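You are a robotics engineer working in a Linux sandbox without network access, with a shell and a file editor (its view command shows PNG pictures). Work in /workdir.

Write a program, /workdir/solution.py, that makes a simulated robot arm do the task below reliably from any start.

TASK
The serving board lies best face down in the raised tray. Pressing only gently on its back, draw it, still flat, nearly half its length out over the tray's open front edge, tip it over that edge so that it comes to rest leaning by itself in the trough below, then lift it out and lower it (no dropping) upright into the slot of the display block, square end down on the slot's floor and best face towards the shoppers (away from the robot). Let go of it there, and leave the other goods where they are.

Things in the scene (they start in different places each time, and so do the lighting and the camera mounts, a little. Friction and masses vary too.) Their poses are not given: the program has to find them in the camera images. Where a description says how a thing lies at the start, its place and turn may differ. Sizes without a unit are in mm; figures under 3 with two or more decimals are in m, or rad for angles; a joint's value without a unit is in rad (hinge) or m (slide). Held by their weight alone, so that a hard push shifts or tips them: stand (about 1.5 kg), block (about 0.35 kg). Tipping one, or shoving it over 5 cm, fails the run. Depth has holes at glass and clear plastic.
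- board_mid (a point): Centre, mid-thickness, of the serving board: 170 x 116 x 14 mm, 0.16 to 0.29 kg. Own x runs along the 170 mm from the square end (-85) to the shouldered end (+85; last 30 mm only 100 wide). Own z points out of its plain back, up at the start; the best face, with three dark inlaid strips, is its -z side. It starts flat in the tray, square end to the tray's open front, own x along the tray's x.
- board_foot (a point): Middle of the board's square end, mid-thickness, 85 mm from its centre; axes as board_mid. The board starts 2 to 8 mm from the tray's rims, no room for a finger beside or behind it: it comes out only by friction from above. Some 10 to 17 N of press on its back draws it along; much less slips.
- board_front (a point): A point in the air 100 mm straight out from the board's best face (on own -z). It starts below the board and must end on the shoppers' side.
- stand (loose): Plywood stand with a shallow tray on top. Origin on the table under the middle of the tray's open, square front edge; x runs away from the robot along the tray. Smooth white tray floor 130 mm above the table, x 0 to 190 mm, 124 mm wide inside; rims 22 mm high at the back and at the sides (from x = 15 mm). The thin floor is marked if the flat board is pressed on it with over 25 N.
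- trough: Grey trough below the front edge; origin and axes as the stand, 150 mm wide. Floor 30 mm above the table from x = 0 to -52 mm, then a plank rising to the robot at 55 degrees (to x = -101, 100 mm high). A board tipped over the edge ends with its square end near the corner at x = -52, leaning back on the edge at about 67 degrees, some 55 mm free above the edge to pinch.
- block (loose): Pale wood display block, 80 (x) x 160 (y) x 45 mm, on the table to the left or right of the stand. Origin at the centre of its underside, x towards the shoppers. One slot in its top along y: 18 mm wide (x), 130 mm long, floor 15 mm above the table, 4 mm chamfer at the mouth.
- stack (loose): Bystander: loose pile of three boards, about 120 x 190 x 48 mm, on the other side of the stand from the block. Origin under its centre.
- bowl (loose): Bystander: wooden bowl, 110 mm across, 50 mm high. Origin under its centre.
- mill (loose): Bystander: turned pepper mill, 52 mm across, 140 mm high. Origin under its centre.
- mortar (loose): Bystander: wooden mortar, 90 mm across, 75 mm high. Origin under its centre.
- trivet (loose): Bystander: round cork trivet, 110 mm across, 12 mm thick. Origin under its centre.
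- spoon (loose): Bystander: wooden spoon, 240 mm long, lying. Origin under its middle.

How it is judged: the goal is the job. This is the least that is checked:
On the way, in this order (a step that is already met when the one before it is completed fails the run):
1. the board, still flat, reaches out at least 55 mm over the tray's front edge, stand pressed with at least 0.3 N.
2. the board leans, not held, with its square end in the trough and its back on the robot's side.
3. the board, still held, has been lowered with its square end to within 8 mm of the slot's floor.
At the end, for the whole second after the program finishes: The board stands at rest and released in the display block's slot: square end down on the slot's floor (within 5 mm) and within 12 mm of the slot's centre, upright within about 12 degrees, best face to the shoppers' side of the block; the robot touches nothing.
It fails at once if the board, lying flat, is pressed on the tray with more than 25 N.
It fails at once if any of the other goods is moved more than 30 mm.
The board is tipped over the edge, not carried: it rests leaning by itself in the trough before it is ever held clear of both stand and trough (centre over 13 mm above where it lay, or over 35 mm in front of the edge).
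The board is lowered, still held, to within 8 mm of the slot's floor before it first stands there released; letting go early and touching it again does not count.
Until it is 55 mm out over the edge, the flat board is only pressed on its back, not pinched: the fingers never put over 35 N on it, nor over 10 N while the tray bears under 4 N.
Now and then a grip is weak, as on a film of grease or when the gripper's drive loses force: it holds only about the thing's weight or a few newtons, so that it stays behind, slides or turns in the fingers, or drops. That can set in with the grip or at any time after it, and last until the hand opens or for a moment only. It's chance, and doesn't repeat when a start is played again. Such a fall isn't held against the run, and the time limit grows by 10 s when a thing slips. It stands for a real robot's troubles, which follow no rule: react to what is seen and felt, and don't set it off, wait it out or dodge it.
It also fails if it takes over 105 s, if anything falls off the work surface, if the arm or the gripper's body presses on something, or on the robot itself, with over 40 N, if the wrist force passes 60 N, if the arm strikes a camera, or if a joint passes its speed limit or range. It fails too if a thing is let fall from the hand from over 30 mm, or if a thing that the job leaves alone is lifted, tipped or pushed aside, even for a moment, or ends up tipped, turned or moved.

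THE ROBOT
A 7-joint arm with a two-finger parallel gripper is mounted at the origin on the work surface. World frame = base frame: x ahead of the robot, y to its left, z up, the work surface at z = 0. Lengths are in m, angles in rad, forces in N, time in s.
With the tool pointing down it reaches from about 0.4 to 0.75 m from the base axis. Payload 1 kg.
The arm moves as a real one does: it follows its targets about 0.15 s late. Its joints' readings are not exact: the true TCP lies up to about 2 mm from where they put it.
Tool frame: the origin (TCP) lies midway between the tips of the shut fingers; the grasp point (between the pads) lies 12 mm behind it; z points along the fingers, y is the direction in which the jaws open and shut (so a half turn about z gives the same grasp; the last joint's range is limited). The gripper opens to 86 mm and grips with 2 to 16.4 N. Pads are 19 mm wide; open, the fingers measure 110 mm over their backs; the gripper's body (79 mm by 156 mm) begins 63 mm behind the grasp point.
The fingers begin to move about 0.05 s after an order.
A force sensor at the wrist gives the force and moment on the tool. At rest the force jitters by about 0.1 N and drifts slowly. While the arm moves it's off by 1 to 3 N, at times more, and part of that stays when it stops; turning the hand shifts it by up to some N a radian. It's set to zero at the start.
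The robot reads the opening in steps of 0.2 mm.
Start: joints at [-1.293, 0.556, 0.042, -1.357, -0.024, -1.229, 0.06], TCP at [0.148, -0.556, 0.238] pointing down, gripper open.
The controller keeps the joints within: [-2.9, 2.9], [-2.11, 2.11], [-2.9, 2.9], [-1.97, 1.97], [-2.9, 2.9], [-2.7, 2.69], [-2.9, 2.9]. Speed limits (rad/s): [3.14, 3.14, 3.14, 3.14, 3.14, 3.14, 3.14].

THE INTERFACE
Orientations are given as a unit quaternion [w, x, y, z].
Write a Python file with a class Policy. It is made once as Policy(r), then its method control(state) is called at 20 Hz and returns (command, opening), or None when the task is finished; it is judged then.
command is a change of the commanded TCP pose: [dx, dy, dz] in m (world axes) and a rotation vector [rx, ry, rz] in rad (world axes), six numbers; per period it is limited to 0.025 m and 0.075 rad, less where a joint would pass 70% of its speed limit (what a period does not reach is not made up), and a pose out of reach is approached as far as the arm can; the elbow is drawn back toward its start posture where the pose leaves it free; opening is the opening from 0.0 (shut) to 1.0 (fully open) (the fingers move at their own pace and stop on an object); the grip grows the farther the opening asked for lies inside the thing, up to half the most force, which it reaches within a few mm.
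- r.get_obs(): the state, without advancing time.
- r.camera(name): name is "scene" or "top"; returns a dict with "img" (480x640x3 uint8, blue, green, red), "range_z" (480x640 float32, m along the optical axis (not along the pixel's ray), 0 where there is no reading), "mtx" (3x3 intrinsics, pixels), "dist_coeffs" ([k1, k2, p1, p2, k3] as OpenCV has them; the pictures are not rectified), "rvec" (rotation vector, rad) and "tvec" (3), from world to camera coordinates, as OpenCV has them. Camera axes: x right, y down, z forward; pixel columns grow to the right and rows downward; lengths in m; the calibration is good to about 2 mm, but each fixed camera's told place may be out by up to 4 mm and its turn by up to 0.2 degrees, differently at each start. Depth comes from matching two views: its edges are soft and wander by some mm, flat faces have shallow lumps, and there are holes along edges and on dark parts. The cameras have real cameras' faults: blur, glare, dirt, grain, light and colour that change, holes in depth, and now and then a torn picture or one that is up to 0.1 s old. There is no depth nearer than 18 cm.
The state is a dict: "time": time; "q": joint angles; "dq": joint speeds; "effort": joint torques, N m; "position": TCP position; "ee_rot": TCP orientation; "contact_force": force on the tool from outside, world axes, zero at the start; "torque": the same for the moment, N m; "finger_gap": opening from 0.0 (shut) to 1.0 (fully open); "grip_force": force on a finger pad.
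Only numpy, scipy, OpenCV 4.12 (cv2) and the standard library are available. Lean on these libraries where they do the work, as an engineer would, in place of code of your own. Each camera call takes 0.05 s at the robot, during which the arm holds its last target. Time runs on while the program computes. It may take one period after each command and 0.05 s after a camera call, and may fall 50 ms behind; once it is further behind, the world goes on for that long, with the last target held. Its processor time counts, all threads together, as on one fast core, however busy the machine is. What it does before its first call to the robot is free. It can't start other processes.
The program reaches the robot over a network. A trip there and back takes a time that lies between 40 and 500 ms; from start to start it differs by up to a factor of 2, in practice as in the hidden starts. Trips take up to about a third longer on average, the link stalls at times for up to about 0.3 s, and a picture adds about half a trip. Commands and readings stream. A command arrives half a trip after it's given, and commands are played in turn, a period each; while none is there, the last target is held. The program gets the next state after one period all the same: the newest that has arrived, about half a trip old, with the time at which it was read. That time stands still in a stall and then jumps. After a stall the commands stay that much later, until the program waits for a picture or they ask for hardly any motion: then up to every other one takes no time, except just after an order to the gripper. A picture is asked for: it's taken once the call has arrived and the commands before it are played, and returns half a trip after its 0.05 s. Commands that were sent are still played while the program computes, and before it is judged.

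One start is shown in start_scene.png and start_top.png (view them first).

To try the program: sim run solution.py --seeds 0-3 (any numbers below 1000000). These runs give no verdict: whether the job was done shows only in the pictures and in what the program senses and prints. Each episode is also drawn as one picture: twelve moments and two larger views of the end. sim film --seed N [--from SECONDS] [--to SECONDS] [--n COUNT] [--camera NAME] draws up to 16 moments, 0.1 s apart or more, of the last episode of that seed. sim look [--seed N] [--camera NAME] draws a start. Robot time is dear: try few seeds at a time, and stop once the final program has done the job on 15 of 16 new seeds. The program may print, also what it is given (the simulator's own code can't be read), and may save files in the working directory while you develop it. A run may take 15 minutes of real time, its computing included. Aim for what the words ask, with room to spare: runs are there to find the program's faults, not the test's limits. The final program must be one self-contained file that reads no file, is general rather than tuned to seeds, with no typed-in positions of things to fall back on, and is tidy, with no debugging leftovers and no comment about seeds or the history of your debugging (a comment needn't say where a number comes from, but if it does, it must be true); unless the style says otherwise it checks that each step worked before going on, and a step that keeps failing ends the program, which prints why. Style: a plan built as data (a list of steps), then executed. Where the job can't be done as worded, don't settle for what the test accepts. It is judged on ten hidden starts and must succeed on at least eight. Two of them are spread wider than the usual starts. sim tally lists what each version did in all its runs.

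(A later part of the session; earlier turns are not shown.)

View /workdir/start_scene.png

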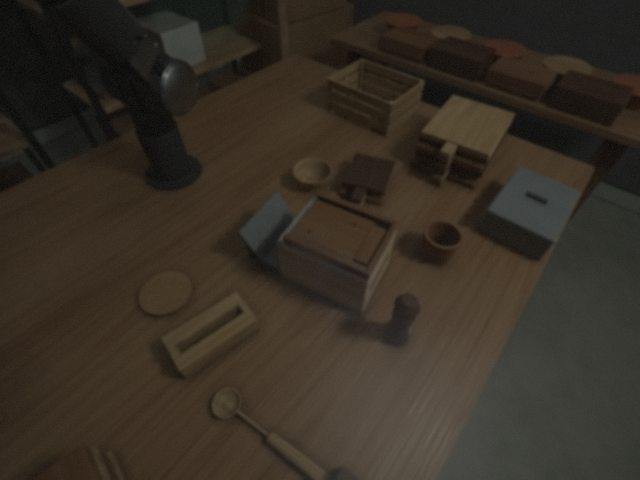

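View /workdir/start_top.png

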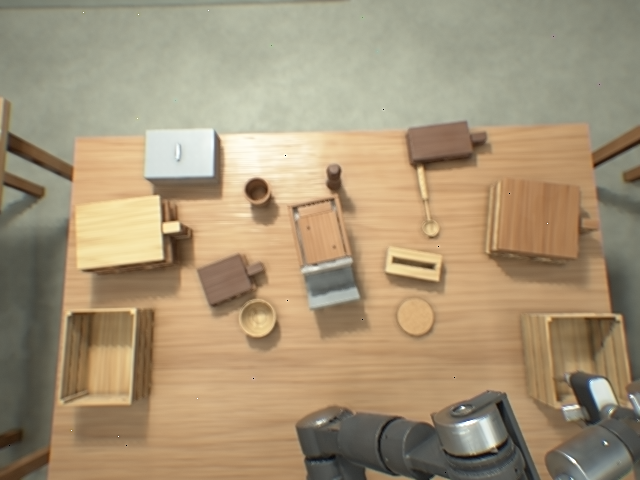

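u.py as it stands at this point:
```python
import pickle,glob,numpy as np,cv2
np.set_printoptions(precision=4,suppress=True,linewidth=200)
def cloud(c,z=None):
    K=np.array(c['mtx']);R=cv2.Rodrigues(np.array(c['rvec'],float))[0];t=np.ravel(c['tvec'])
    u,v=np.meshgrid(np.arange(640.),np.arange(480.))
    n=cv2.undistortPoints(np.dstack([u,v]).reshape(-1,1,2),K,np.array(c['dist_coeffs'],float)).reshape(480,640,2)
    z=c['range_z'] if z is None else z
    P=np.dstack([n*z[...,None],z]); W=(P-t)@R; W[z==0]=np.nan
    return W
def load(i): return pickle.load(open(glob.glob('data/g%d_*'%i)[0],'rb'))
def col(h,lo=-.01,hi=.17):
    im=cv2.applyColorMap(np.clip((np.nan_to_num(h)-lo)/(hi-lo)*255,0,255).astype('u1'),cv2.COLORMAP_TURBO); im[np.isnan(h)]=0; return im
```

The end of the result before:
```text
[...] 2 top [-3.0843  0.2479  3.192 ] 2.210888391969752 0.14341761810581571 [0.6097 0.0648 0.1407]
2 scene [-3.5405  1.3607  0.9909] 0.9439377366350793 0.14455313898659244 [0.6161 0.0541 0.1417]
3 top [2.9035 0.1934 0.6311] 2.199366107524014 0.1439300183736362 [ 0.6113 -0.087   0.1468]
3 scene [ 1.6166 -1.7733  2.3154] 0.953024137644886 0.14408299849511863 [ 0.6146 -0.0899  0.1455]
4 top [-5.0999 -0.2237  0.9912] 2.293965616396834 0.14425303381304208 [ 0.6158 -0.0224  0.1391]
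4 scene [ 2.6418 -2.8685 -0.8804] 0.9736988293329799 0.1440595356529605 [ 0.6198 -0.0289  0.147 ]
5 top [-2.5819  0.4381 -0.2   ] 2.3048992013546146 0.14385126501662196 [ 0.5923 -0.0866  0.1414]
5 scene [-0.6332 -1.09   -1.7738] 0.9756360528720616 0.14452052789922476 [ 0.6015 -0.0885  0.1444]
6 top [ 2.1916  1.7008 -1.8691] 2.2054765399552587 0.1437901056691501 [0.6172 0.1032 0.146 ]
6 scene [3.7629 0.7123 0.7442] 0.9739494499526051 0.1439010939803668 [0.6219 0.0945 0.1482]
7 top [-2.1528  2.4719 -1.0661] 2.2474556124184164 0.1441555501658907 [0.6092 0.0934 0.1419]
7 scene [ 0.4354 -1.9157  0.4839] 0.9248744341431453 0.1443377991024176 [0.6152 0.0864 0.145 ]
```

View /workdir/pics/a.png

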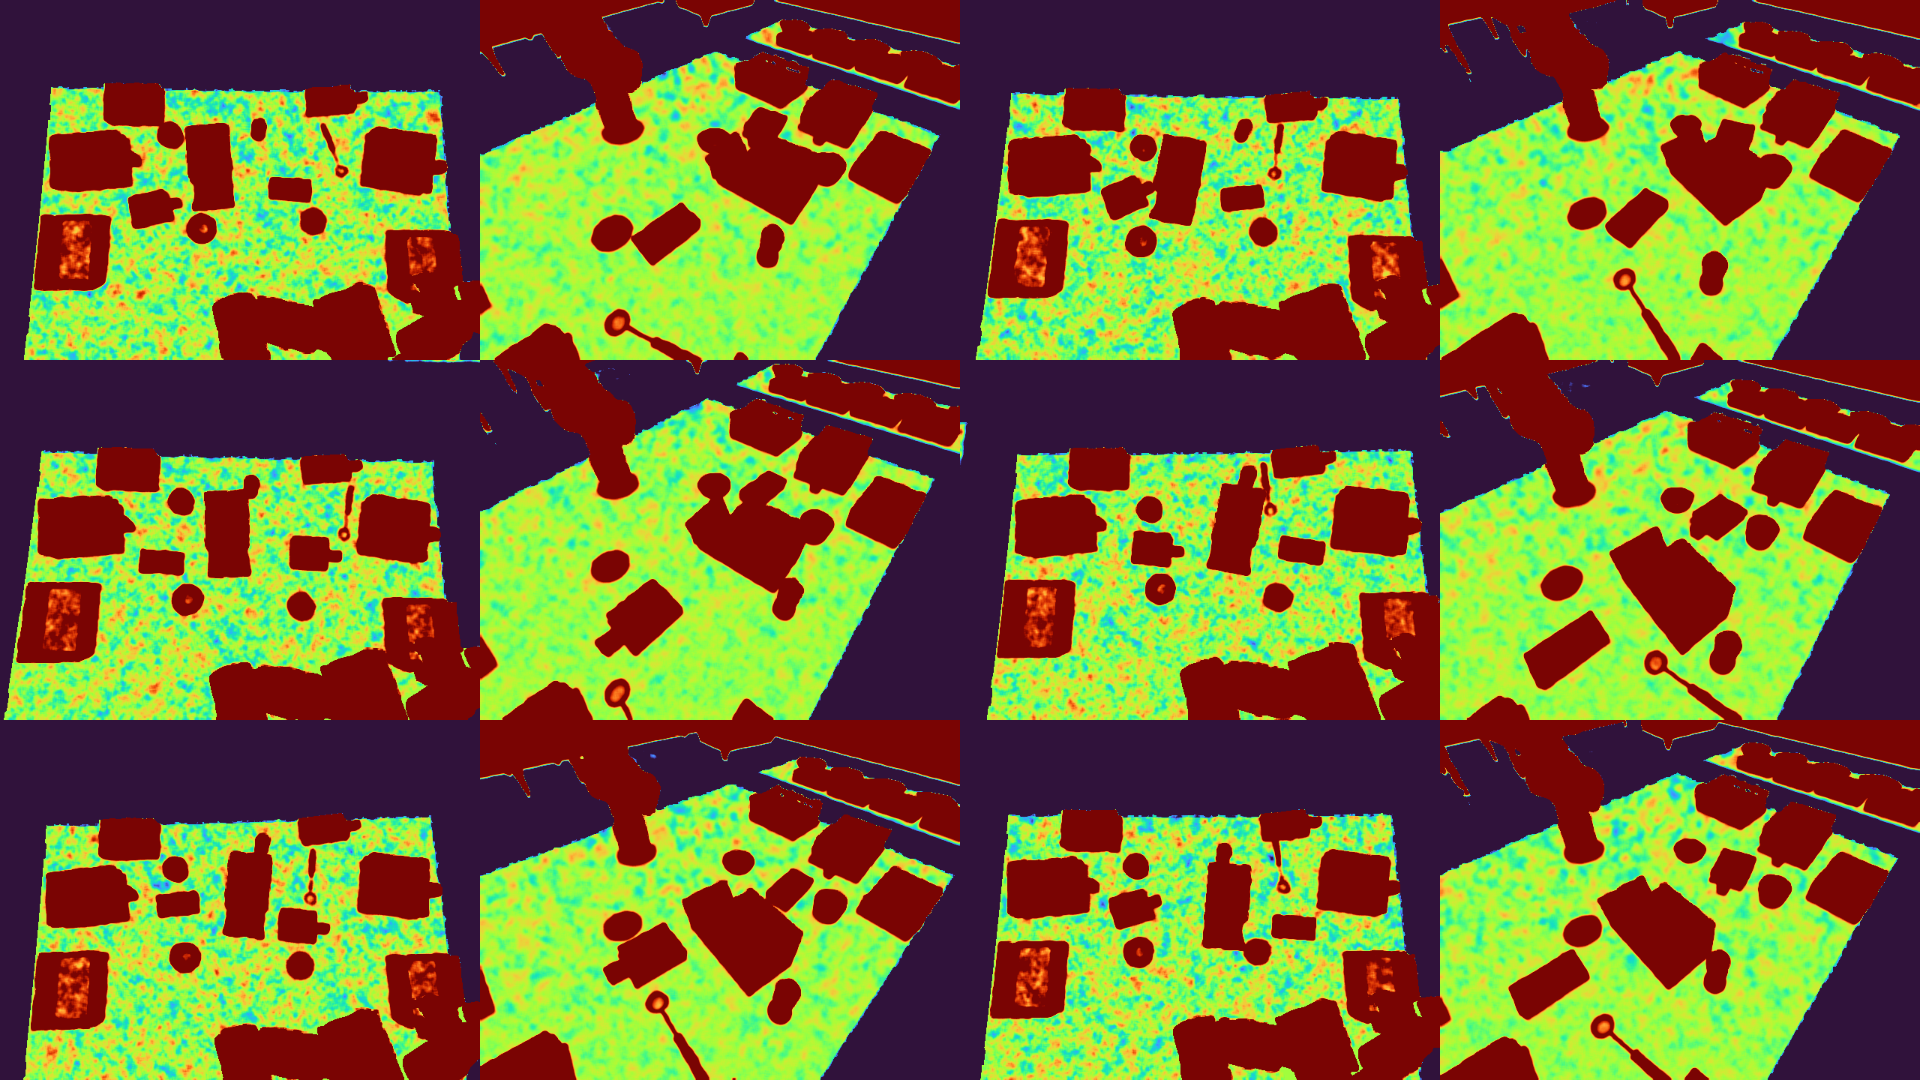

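```bash
cd /workdir; cat > per0.py <<'E'
import numpy as np, cv2
from scipy.spatial.transform import Rotation as Rot
from scipy import optimize
def pose(R=np.eye(3), p=(0,0,0)):
    T=np.eye(4);T[:3,:3]=R;T[:3,3]=p;return T
def planar(x,y,yaw,z=0.): return pose(Rot.from_euler('z',yaw).as_matrix(),(x,y,z))
def apply(T,P): return np.asarray(P)@T[:3,:3].T+T[:3,3]
class Camera:
    def __init__(s,shots):
        c=shots[0]
        s.K=np.array(c['mtx'],float);s.dist=np.array(c['dist_coeffs'],float)
        s.T=np.linalg.inv(pose(Rot.from_rotvec(np.ravel(c['rvec'])).as_matrix(),np.ravel(c['tvec'])))
        u,v=np.meshgrid(np.arange(640.),np.arange(480.))
        n=cv2.undistortPoints(np.dstack([u,v]).reshape(-1,1,2),s.K,s.dist).reshape(480,640,2)
        s.rays=np.dstack([n,np.ones((480,640))])
        s.load(shots)
        P=s.points()[::3,::3].reshape(-1,3)
        P=P[(abs(P[:,2])<.02)&(np.hypot(P[:,0]-.4,P[:,1])<.6)]
        A=np.c_[P[:,:2],np.ones(len(P))];k=np.ones(len(P),bool)
        for _ in range(6):
            c=np.linalg.lstsq(A[k],P[k,2],rcond=None)[0];e=P[:,2]-A@c;k=abs(e)<2.5*e[k].std()
        s.T[2,3]-=c[:2]@s.T[:2,3]+c[2]
        s.T[:3,:3]=Rot.from_rotvec([-c[1],c[0],0]).as_matrix()@s.T[:3,:3]
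    def load(s,shots):
        z=np.array([c['range_z'] for c in shots]);z=np.where(z>0,z,np.nan)
        s.z=np.nanmedian(z,0).astype('f4')
        s.img=np.mean([c['img'] for c in shots],0).astype('f4')
    def points(s): return apply(s.T,s.rays*s.z[...,None])
    def project(s,P):
        Q=apply(np.linalg.inv(s.T),P); n=Q[...,:2]/Q[...,2:]; r2=(n*n).sum(-1,keepdims=True)
        n=n*(1+s.dist[0]*r2)
        return (n*np.diag(s.K)[:2]+s.K[:2,2]).astype('f4'),Q[...,2]
    def ortho(s,T,xs,ys,im):
        X,Y=np.meshgrid(xs,ys,indexing='ij');uv,d=s.project(apply(T,np.dstack([X,Y,0*X])))
        return cv2.remap(im,uv,None,cv2.INTER_LINEAR)
E
cat > v.py <<'E'
from u import *
from per0 import *
rows=[];r2=[]
for i in range(8):
    d=load(i);cs=[Camera(d[n]) for n in('top','scene')]
    W=cs[0].points();h=W[...,2]
    m=cv2.morphologyEx(((h>.135)&(h<.165)&(abs(W[...,0]-.6)<.15)&(abs(W[...,1])<.25)).astype('u1'),cv2.MORPH_CLOSE,np.ones((3,3)))
    m=cv2.morphologyEx(m,cv2.MORPH_OPEN,np.ones((21,21)))>0
    m=cv2.dilate(m.astype('u1'),np.ones((7,7)))&(h>.135)>0
    (cx,cy),(a,b),an=cv2.minAreaRect(W[m][:,:2].astype('f4'));an=np.radians((an+45)%90-45)
    print(cx,cy,a,b,np.degrees(an))
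    if i<4:
      xs=np.arange(.125,-.225,-.0005);ys=np.arange(.1,-.1,-.0005)
      for c in cs:
        o=c.ortho(planar(cx,cy,an,.152),xs,ys,c.img); o=np.clip(o*140/o.mean(),0,255).astype('u1')
        rows.append(o)
cv2.imwrite('pics/a.png',np.vstack([np.hstack(rows[:4]),np.hstack(rows[4:])]))
E
python3 -W ignore v.py
```

View /workdir/pics/a.png

```text
0.6400794982910156 0.14659948647022247 0.18681934475898743 0.15155597031116486 5.3366241455078125
0.607492983341217 0.10076379776000977 0.15235480666160583 0.18906354904174805 -8.917694091796877
0.6358109712600708 0.060949359089136124 0.19127918779850006 0.1516648828983307 4.179692268371583
0.6418051719665527 -0.10041063278913498 0.15167087316513062 0.18994268774986267 -9.136375427246094
0.6466341018676758 -0.026089005172252655 0.15115796029567719 0.19227886199951172 -7.877357482910157
0.5773777961730957 -0.09446984529495239 0.14928482472896576 0.19482064247131348 -5.412345886230469
0.6466914415359497 0.134547621011734 0.1920975297689438 0.14997990429401398 6.928857803344727
0.6326403617858887 0.11299736797809601 0.15334808826446533 0.19072426855564117 -4.95843505859375
```

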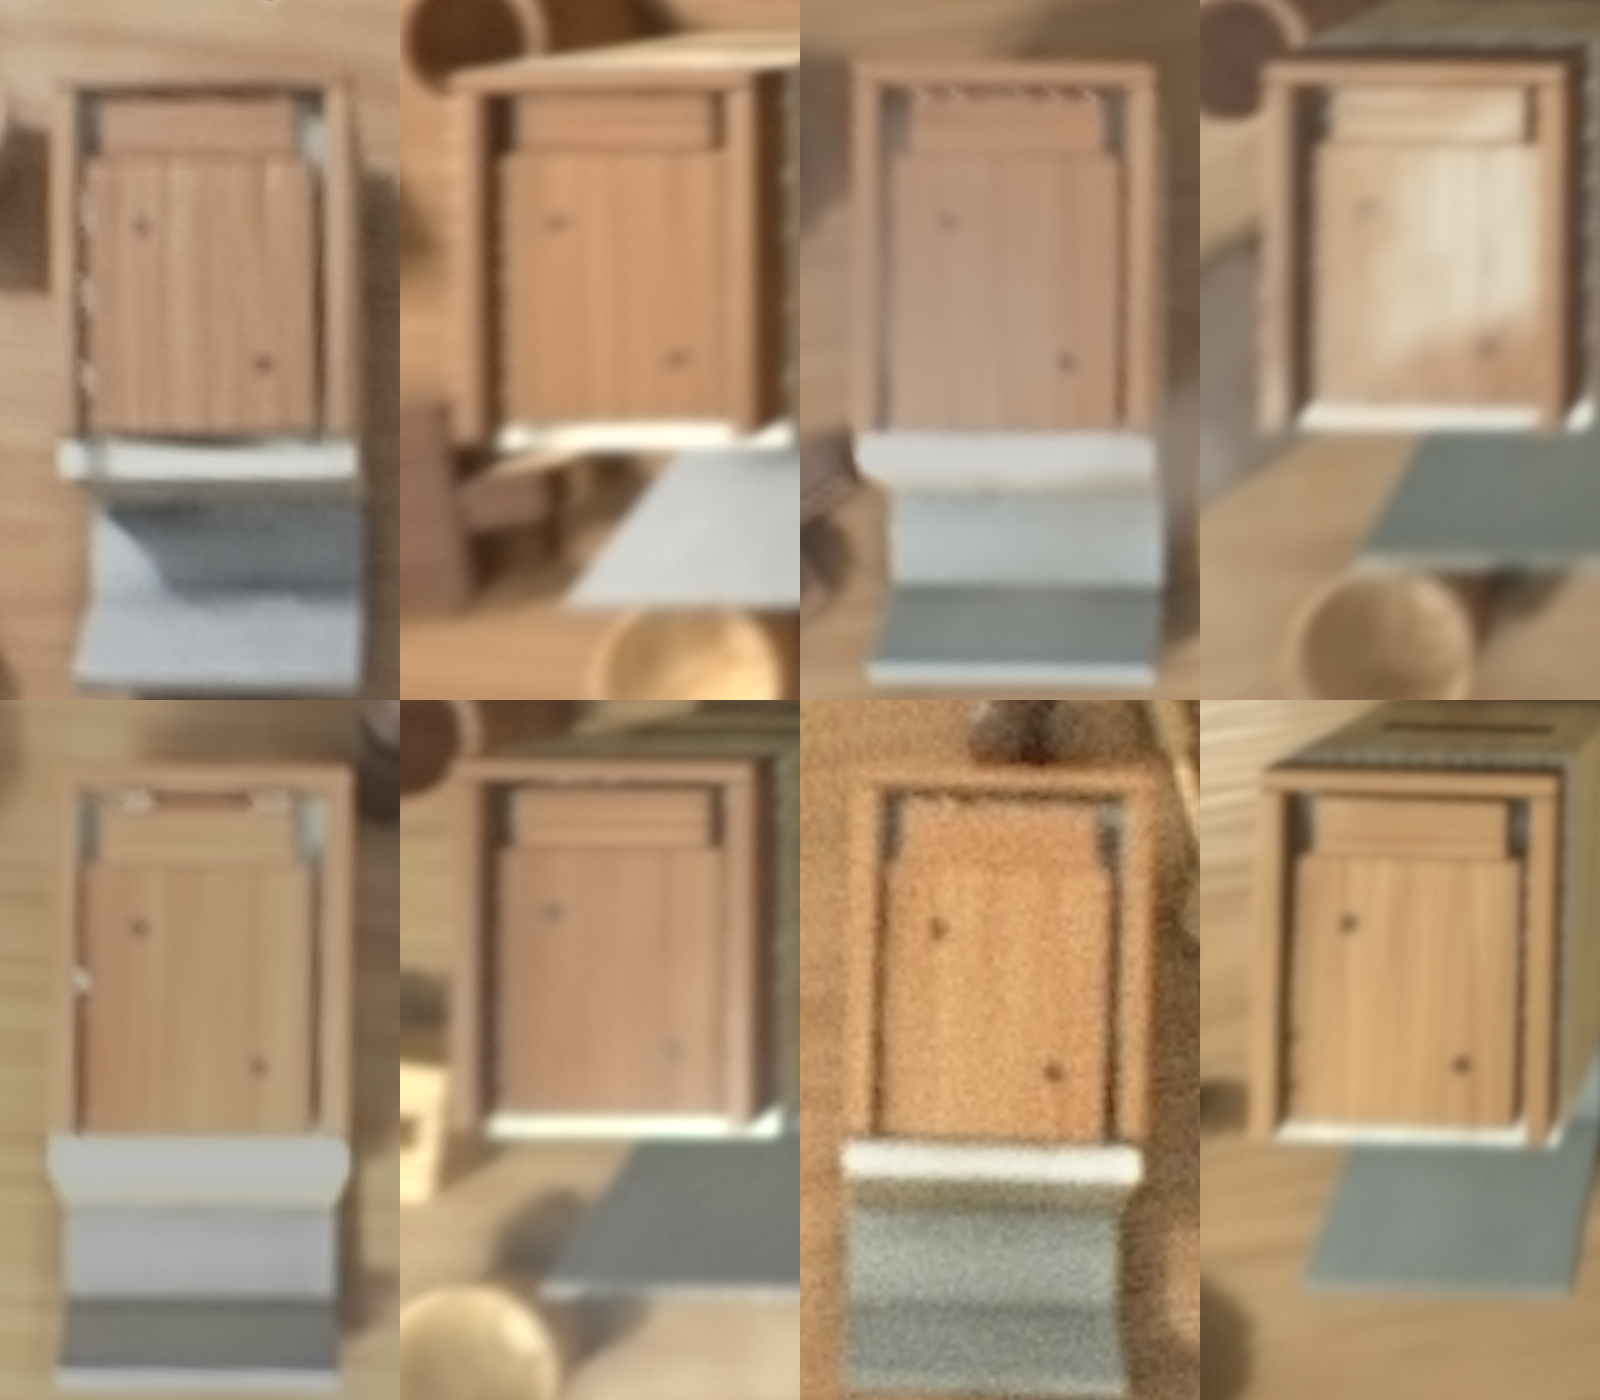

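```bash
cd /workdir; cat > per.py <<'E'
import math

import cv2
import numpy as np
from scipy import ndimage
from scipy.spatial.transform import Rotation as Rot

cv2.setNumThreads(1)

# ---------------------------------------------------------------- geometry

X, Y, Z = np.eye(3)


def pose(rot=None, at=(0, 0, 0)):
    """4x4 transform from a rotation vector and a position."""
    T = np.eye(4)
    if rot is not None:
        T[:3, :3] = Rot.from_rotvec(rot).as_matrix()
    T[:3, 3] = at
    return T


def shift(x=0.0, y=0.0, z=0.0):
    return pose(at=(x, y, z))


def inv(T):
    return np.linalg.inv(T)


def apply(T, points):
    return np.asarray(points) @ T[:3, :3].T + T[:3, 3]


def turn_between(A, B):
    """Rotation vector, in world axes, that takes A's orientation to B's."""
    return Rot.from_matrix(B[:3, :3] @ A[:3, :3].T).as_rotvec()


def blend(A, B, share):
    """The pose a share of the way from A to B."""
    T = pose(share * turn_between(A, B)) @ A
    T[:3, 3] = A[:3, 3] + share * (B[:3, 3] - A[:3, 3])
    return T


def box(x, y, z, frame=np.eye(4)):
    """A box from its ranges in mm along the axes of a frame."""
    return frame, np.array([x, y, z], float).T / 1000


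def placed(T, boxes):
    return [(T @ frame, span) for frame, span in boxes]


BOARD = [box((-85, 55), (-58, 58), (-7, 7)), box((55, 85), (-50, 50), (-7, 7))]
STAND = [
    box((0, 202), (-74, 74), (0, 130)),
    box((15, 202), (62, 74), (130, 152)),
    box((15, 202), (-74, -62), (130, 152)),
    box((190, 202), (-74, 74), (130, 152)),
    box((-52, 0), (-75, 75), (22, 30)),
    box((-85.5, 0), (-75, 75), (-8, 0), pose(Y * math.radians(55), (-0.052, 0, 0.030))),
]
BLOCK = [
    box((-40, 40), (-80, 80), (0, 15)),
    box((10, 40), (-80, 80), (15, 45)),
    box((-40, -10), (-80, 80), (15, 45)),
    box((-10, 10), (65, 80), (15, 45)),
    box((-10, 10), (-80, -65), (15, 45)),
]
BOARD_IN_TRAY = shift(0.100, 0, 0.137)


def cast(boxes, origins, rays):
    """Ray parameter of each ray's first hit on the boxes (inf for a miss)."""
    first = np.full(rays.shape[:-1], np.inf, np.float32)
    for frame, span in boxes:
        start = apply(inv(frame), origins).astype(np.float32)
        near, far = -np.inf, np.inf
        for axis in range(3):
            pace = 1 / (rays @ frame[:3, axis].astype(np.float32) + np.float32(1e-9))
            a, b = ((np.float32(s) - start[..., axis]) * pace for s in span[:, axis])
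            near, far = np.maximum(near, np.minimum(a, b)), np.minimum(far, np.maximum(a, b))
        first = np.where((near < far) & (near < first), near, first)
    return first


# -------------------------------------------------------------- perception

class Camera:
    """A fixed depth camera, levelled on the table, holding its latest depth image."""

    def __init__(self, shots):
        shot = shots[0]
        self.mtx = np.array(shot["mtx"], float)
        self.dist = np.array(shot["dist_coeffs"], float)
        self.T = inv(pose(np.ravel(shot["rvec"]), np.ravel(shot["tvec"])))
        rows, cols = shot["range_z"].shape
        pixels = np.dstack(np.meshgrid(np.arange(cols, dtype=float), np.arange(rows, dtype=float)))
        flat = cv2.undistortPoints(pixels.reshape(-1, 1, 2), self.mtx, self.dist)
        own_rays = np.dstack([flat.reshape(rows, cols, 2), np.ones((rows, cols))])
        self.rays = own_rays @ self.T[:3, :3].T
        self.load(shots)
        self.level()
        self.rays = (own_rays @ self.T[:3, :3].T).astype(np.float32)
        self.table = -np.float32(self.T[2, 3]) / np.minimum(self.rays[..., 2], -0.05)

    def load(self, shots):
        """Keep the per-pixel median of the pictures' valid readings."""
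        stack = np.sort([s["range_z"] for s in shots], axis=0)
        holes = (stack <= 0).sum(0, keepdims=True)
        last = len(shots) - 1
        middle = [np.take_along_axis(stack, np.minimum((holes + last + k) // 2, last), 0)[0] for k in (0, 1)]
        self.depth = (middle[0] + middle[1]) / 2
        self.valid = self.depth > 0

    def points(self, window=np.s_[:, :]):
        return self.T[:3, 3] + self.rays[window] * self.depth[window][..., None]

    def level(self):
        """Correct the told tilt and height so that the table comes out at z = 0."""
        P = self.points(np.s_[::3, ::3]).reshape(-1, 3)
        P = P[(abs(P[:, 2]) < 0.02) & (np.hypot(P[:, 0] - 0.4, P[:, 1]) < 0.6)]
        A = np.c_[P[:, :2], np.ones(len(P))]
        keep = np.ones(len(P), bool)
        for _ in range(6):
            plane = np.linalg.lstsq(A[keep], P[keep, 2], rcond=None)[0]
            error = P[:, 2] - A @ plane
            keep = abs(error) < 2.5 * error[keep].std()
        self.noise = error[keep].std()
        self.T[2, 3] -= plane[:2] @ self.T[:2, 3] + plane[2]
        self.T[:3, :3] = Rot.from_rotvec([-plane[1], plane[0], 0]).as_matrix() @ self.T[:3, :3]

    def window(self, boxes, margin):
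        """The part of the picture that holds the boxes."""
        corners = np.vstack([apply(frame, np.stack(np.meshgrid(*span.T), -1).reshape(-1, 3))
                             for frame, span in boxes])
        uv = cv2.projectPoints(apply(inv(self.T), corners), np.zeros(3), np.zeros(3), self.mtx, self.dist)[0][:, 0]
        size = np.array(self.depth.shape[::-1])
        lo = np.clip(uv.min(0) - margin, 0, size - 4).astype(int)
        hi = np.clip(uv.max(0) + margin, lo + 4, size).astype(int)
        return np.s_[lo[1]:hi[1], lo[0]:hi[0]]

    def render(self, boxes, window):
        return cast(boxes, self.T[:3, 3], self.rays[window])

    def fit(self, model, guess, spread, backdrop=None, blurs=(3, 3, 2, 2, 1, 1, 1)):
        """Pose of a model that best explains the depth image, by Gauss-Newton on rendered depth.

        spread is the guess's uncertainty along and about its own axes (0 = held fixed).
        """
        win = self.window(placed(guess, model), 10)
        behind = (self.table if backdrop is None else backdrop)[win]
        nearest = ndimage.distance_transform_edt(~self.valid[win], return_distances=False, return_indices=True)
        seen = self.depth[win][tuple(nearest)]
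        spread = np.array(spread, float)
        free = np.flatnonzero(spread)
        steps = np.diag([0.0015] * 3 + [0.02] * 3)[free]

        def moved(x):
            return guess @ pose(x[3:], x[:3])

        def drawn(x, blur):
            depth = np.minimum(self.render(placed(moved(x), model), win), behind)
            return cv2.GaussianBlur(depth, (0, 0), math.hypot(blur, EDGE_BLUR))

        x = np.zeros(6)
        for blur in blurs:
            depth = drawn(x, blur)
            slope = np.hypot(*np.gradient(depth))
            sigma = np.hypot(self.noise * blur, 0.5 * blur * cv2.dilate(slope, np.ones((3, 3))))
            error = ((cv2.GaussianBlur(seen, (0, 0), blur) - depth) / sigma).ravel()
            J = np.array([((drawn(x + s, blur) - drawn(x - s, blur)) / (2 * s.sum() * sigma)).ravel() for s in steps])
            Jw = J / (1 + (error / 2) ** 2) ** 2 / (10 * blur ** 2)
            prior = 1 / spread[free] ** 2
            x[free] += np.linalg.solve(Jw @ J.T + np.diag(prior), Jw @ error - prior * x[free])
        self.dbg=(seen,depth,error.reshape(seen.shape))
        return moved(x)

EDGE_BLUR=0.8

def height_map(cam):
    P = cam.points()[cam.valid]
    cells = np.floor((P[:, :2] - MAP_CORNER) / CELL + 0.5).astype(int)
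    inside = ((cells >= 0) & (cells < MAP_SHAPE)).all(1)
    heights = np.full(MAP_SHAPE, -1.0, np.float32)
    np.maximum.at(heights, tuple(cells[inside].T), P[inside, 2])
    return np.where(heights > -1, heights, cv2.medianBlur(heights, 3)).clip(0, None)

CELL=.004; MAP_CORNER=np.array([.15,-.6]); MAP_SHAPE=(210,300)

def search(heights, model, reach, yaws):
    """Coarse pose of a model on the table: its height template matched at every place and turn."""
    n = round(reach / CELL)
    gx, gy = np.meshgrid(*[np.arange(-n, n + 1) * CELL] * 2, indexing="ij")
    origins = np.dstack([gx, gy, np.ones_like(gx)])
    down = np.broadcast_to(-Z, origins.shape).astype(np.float32)
    shape = np.maximum(1 - cast(model, origins, down), 0)
    heights = np.minimum(heights, shape.max() * 1.3)
    best = None
    for yaw in yaws:
        template = cv2.warpAffine(shape, cv2.getRotationMatrix2D((n, n), math.degrees(yaw), 1), shape.shape)
        mask = cv2.dilate((template > 0).astype(np.float32), np.ones((7, 7)))
        cost, _, (col, row), _ = cv2.minMaxLoc(cv2.matchTemplate(heights, template, cv2.TM_SQDIFF, mask=mask) / mask.sum())
        if best is None or cost < best[0]:
            best = cost, pose(Z * yaw, [*(MAP_CORNER + CELL * (np.array([row, col]) + n)), 0])
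    print(best[0]**.5)
    return best[1]
E
cat > v.py <<'E'
from u import *
from per import *
import per,time
def s(T): return np.r_[T[:3,3]*1000,np.degrees(Rot.from_matrix(T[:3,:3]).as_rotvec())].round(1)
rows=[];r2=[]
for i in range(8):
    d=load(i);t=time.process_time();cs=[Camera(d[n]) for n in('top','scene')]
    H=height_map(cs[0]);M=STAND+placed(BOARD_IN_TRAY,BOARD)
    S=search(H,M,.232,np.radians(np.arange(-45,46,3)));B=search(H,BLOCK,.104,np.radians(np.arange(-87,90,4)))
    print(i,s(S),s(B),time.process_time()-t)
    r=[];oo=[]
    for c,n in zip(cs,('top','scene')):
        S1=c.fit(M,S,[.02,.02,0,0,0,.1]);a=c.dbg
        bd=np.minimum(c.table,c.render(placed(S1,M),np.s_[:,:]))
        B1=c.fit(BLOCK,B,[.02,.02,0,0,0,.1],bd);b=c.dbg
        bd=np.minimum(c.table,c.render(placed(S1,STAND),np.s_[:,:]))
        Bo=c.fit(BOARD,S1@BOARD_IN_TRAY,[.005,.003,0,0,0,.02],bd)
        print('   ',s(S1),s(B1),s(inv(S1)@Bo),time.process_time()-t)
        r+=[cv2.resize(col(x[0]-x[1],-.02,.02),(240,240),interpolation=0) for x in (a,b)]
        xs=np.arange(.06,-.06,-.0005);ys=np.arange(.1,-.1,-.0005);gx,gy=np.meshgrid(xs,ys,indexing='ij')
        uv=cv2.projectPoints(apply(inv(c.T)@B1,np.dstack([gx,gy,0*gx+.045]).reshape(-1,3)),np.zeros(3),np.zeros(3),c.mtx,c.dist)[0].reshape(*gx.shape,2).astype('f4')
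        o=cv2.remap(np.median([q['img'] for q in d[n]],0),uv,None,1);o=np.clip(o*140/o.mean(),0,255).astype('u1')
        cv2.rectangle(o,(40,40),(360,200),(255,0,0));cv2.rectangle(o,(70,94),(330,146),(0,0,255));oo.append(o)
    rows.append(np.hstack(r));r2.append(np.hstack(oo))
cv2.imwrite('pics/a.png',np.vstack([np.hstack(rows[i:i+2]) for i in (0,2,4,6)]))
cv2.imwrite('pics/b.png',np.vstack([np.hstack(r2[i:i+2]) for i in (0,2,4,6)]))
E
python3 -W ignore v.py
```

View /workdir/pics/a.png

View /workdir/pics/b.png

```text
0.025015388582439013
0.00893300373986957
0 [530. 136.   0.   0.   0.   6.] [ 506. -180.    0.    0.    0.   -3.] 0.485682331
    [532.  134.6   0.    0.    0.    5.5] [ 506.1 -182.9    0.     0.     0.    -4.4] [104.3   1.  137.    0.    0.    0.6] 0.6153930009999999
    [529.1 133.2   0.    0.    0.    5.8] [ 503.6 -184.3    0.     0.     0.    -4.1] [101.    1.3 137.    0.    0.    0.3] 1.069018059
0.022721754891934343
0.00783991288359913
1 [502. 116.   0.   0.   0.  -9.] [ 494. -148.    0.    0.    0.    5.] 0.5221681490000001
    [502.4 116.9   0.    0.    0.   -9.6] [ 493.1 -148.8    0.     0.     0.     6.5] [100.7  -1.4 137.    0.    0.    0. ] 0.6522884400000004
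    [500.2 112.4   0.    0.    0.   -9.5] [ 492.6 -152.4    0.     0.     0.     6.3] [ 97.6  -3.3 137.    0.    0.    0.4] 1.0861335820000004
0.022745601321331944
0.008929248499357523
2 [526.  56.   0.   0.   0.   3.] [474. 320.   0.   0.   0.  -3.] 0.5382267220000001
    [527.8  53.5   0.    0.    0.    3.7] [471.2 317.4   0.    0.    0.   -2.7] [ 99.6   1.  137.    0.    0.    0.3] 0.6469297010000004
    [530.4  52.9   0.    0.    0.    3.8] [473.8 317.6   0.    0.    0.   -2.7] [100.    0.1 137.    0.    0.    0.7] 1.0716337380000005
0.02413907515039791
0.010362673393711427
3 [534. -84.   0.   0.   0.  -9.] [ 514. -352.    0.    0.    0.  -11.] 0.5331194469999998
    [533.9 -80.3   0.    0.    0.  -10.5] [ 510.9 -355.7    0.     0.     0.    -9.5] [100.1   1.8 137.    0.    0.   -0.6] 0.6588076779999996
    [530.3 -81.7   0.    0.    0.  -10.4] [ 509.4 -355.8    0.     0.     0.    -8.9] [ 99.5   2.2 137.    0.    0.   -0.7] 1.1289414769999997
0.024304822667554397
0.010441249759385651
4 [538. -12.   0.   0.   0.  -6.] [574. 272.   0.   0.   0.   5.] 0.5342966659999995
    [539.4 -12.9   0.    0.    0.   -7.2] [572. 268.   0.   0.   0.   5.] [100.2  -0.7 137.    0.    0.   -0.3] 0.6521140000000001
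    [538.2 -11.6   0.    0.    0.   -7. ] [571.7 269.6   0.    0.    0.    5.2] [ 98.5  -1.7 137.    0.    0.    0.3] 1.1064369359999997
0.024308873306225783
0.009628845265671237
5 [470. -84.   0.   0.   0.  -6.] [ 442. -372.    0.    0.    0.   -7.] 0.5238165599999993
    [471.4 -85.9   0.    0.    0.   -4.9] [ 441.2 -373.     0.     0.     0.    -4.8] [ 99.3  -0.2 137.    0.    0.   -0.1] 0.6478310019999993
    [471.1 -86.1   0.    0.    0.   -4.8] [ 443.8 -372.9    0.     0.     0.    -6. ] [ 98.2  -1.1 137.    0.    0.    0.2] 1.094461718999999
0.021926028395056217
0.010290347213118849
6 [542. 116.   0.   0.   0.   9.] [570. 360.   0.   0.   0. -11.] 0.5135959019999987
    [541.  116.5   0.    0.    0.    8.8] [569.8 360.8   0.    0.    0.   -9.7] [101.1  -0.6 137.    0.    0.    0.4] 0.6351104749999994
    [541.9 111.2   0.    0.    0.    8.7] [575.2 374.4   0.    0.    0.   -9.1] [101.7  -2.9 137.    0.    0.    0.5] 1.045256448
0.025226110479428736
0.010057640507930577
7 [526. 124.   0.   0.   0.  -6.] [530. 364.   0.   0.   0.  -7.] 0.5270749880000007
    [524.1 122.7   0.    0.    0.   -6.3] [526.4 361.4   0.    0.    0.   -5.6] [100.4   1.6 137.    0.    0.    0.2] 0.6416677140000004
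    [527.7 122.5   0.    0.    0.   -6.2] [531.4 365.5   0.    0.    0.   -5.4] [ 98.9   0.1 137.    0.    0.   -0. ] 1.0471066279999999
```

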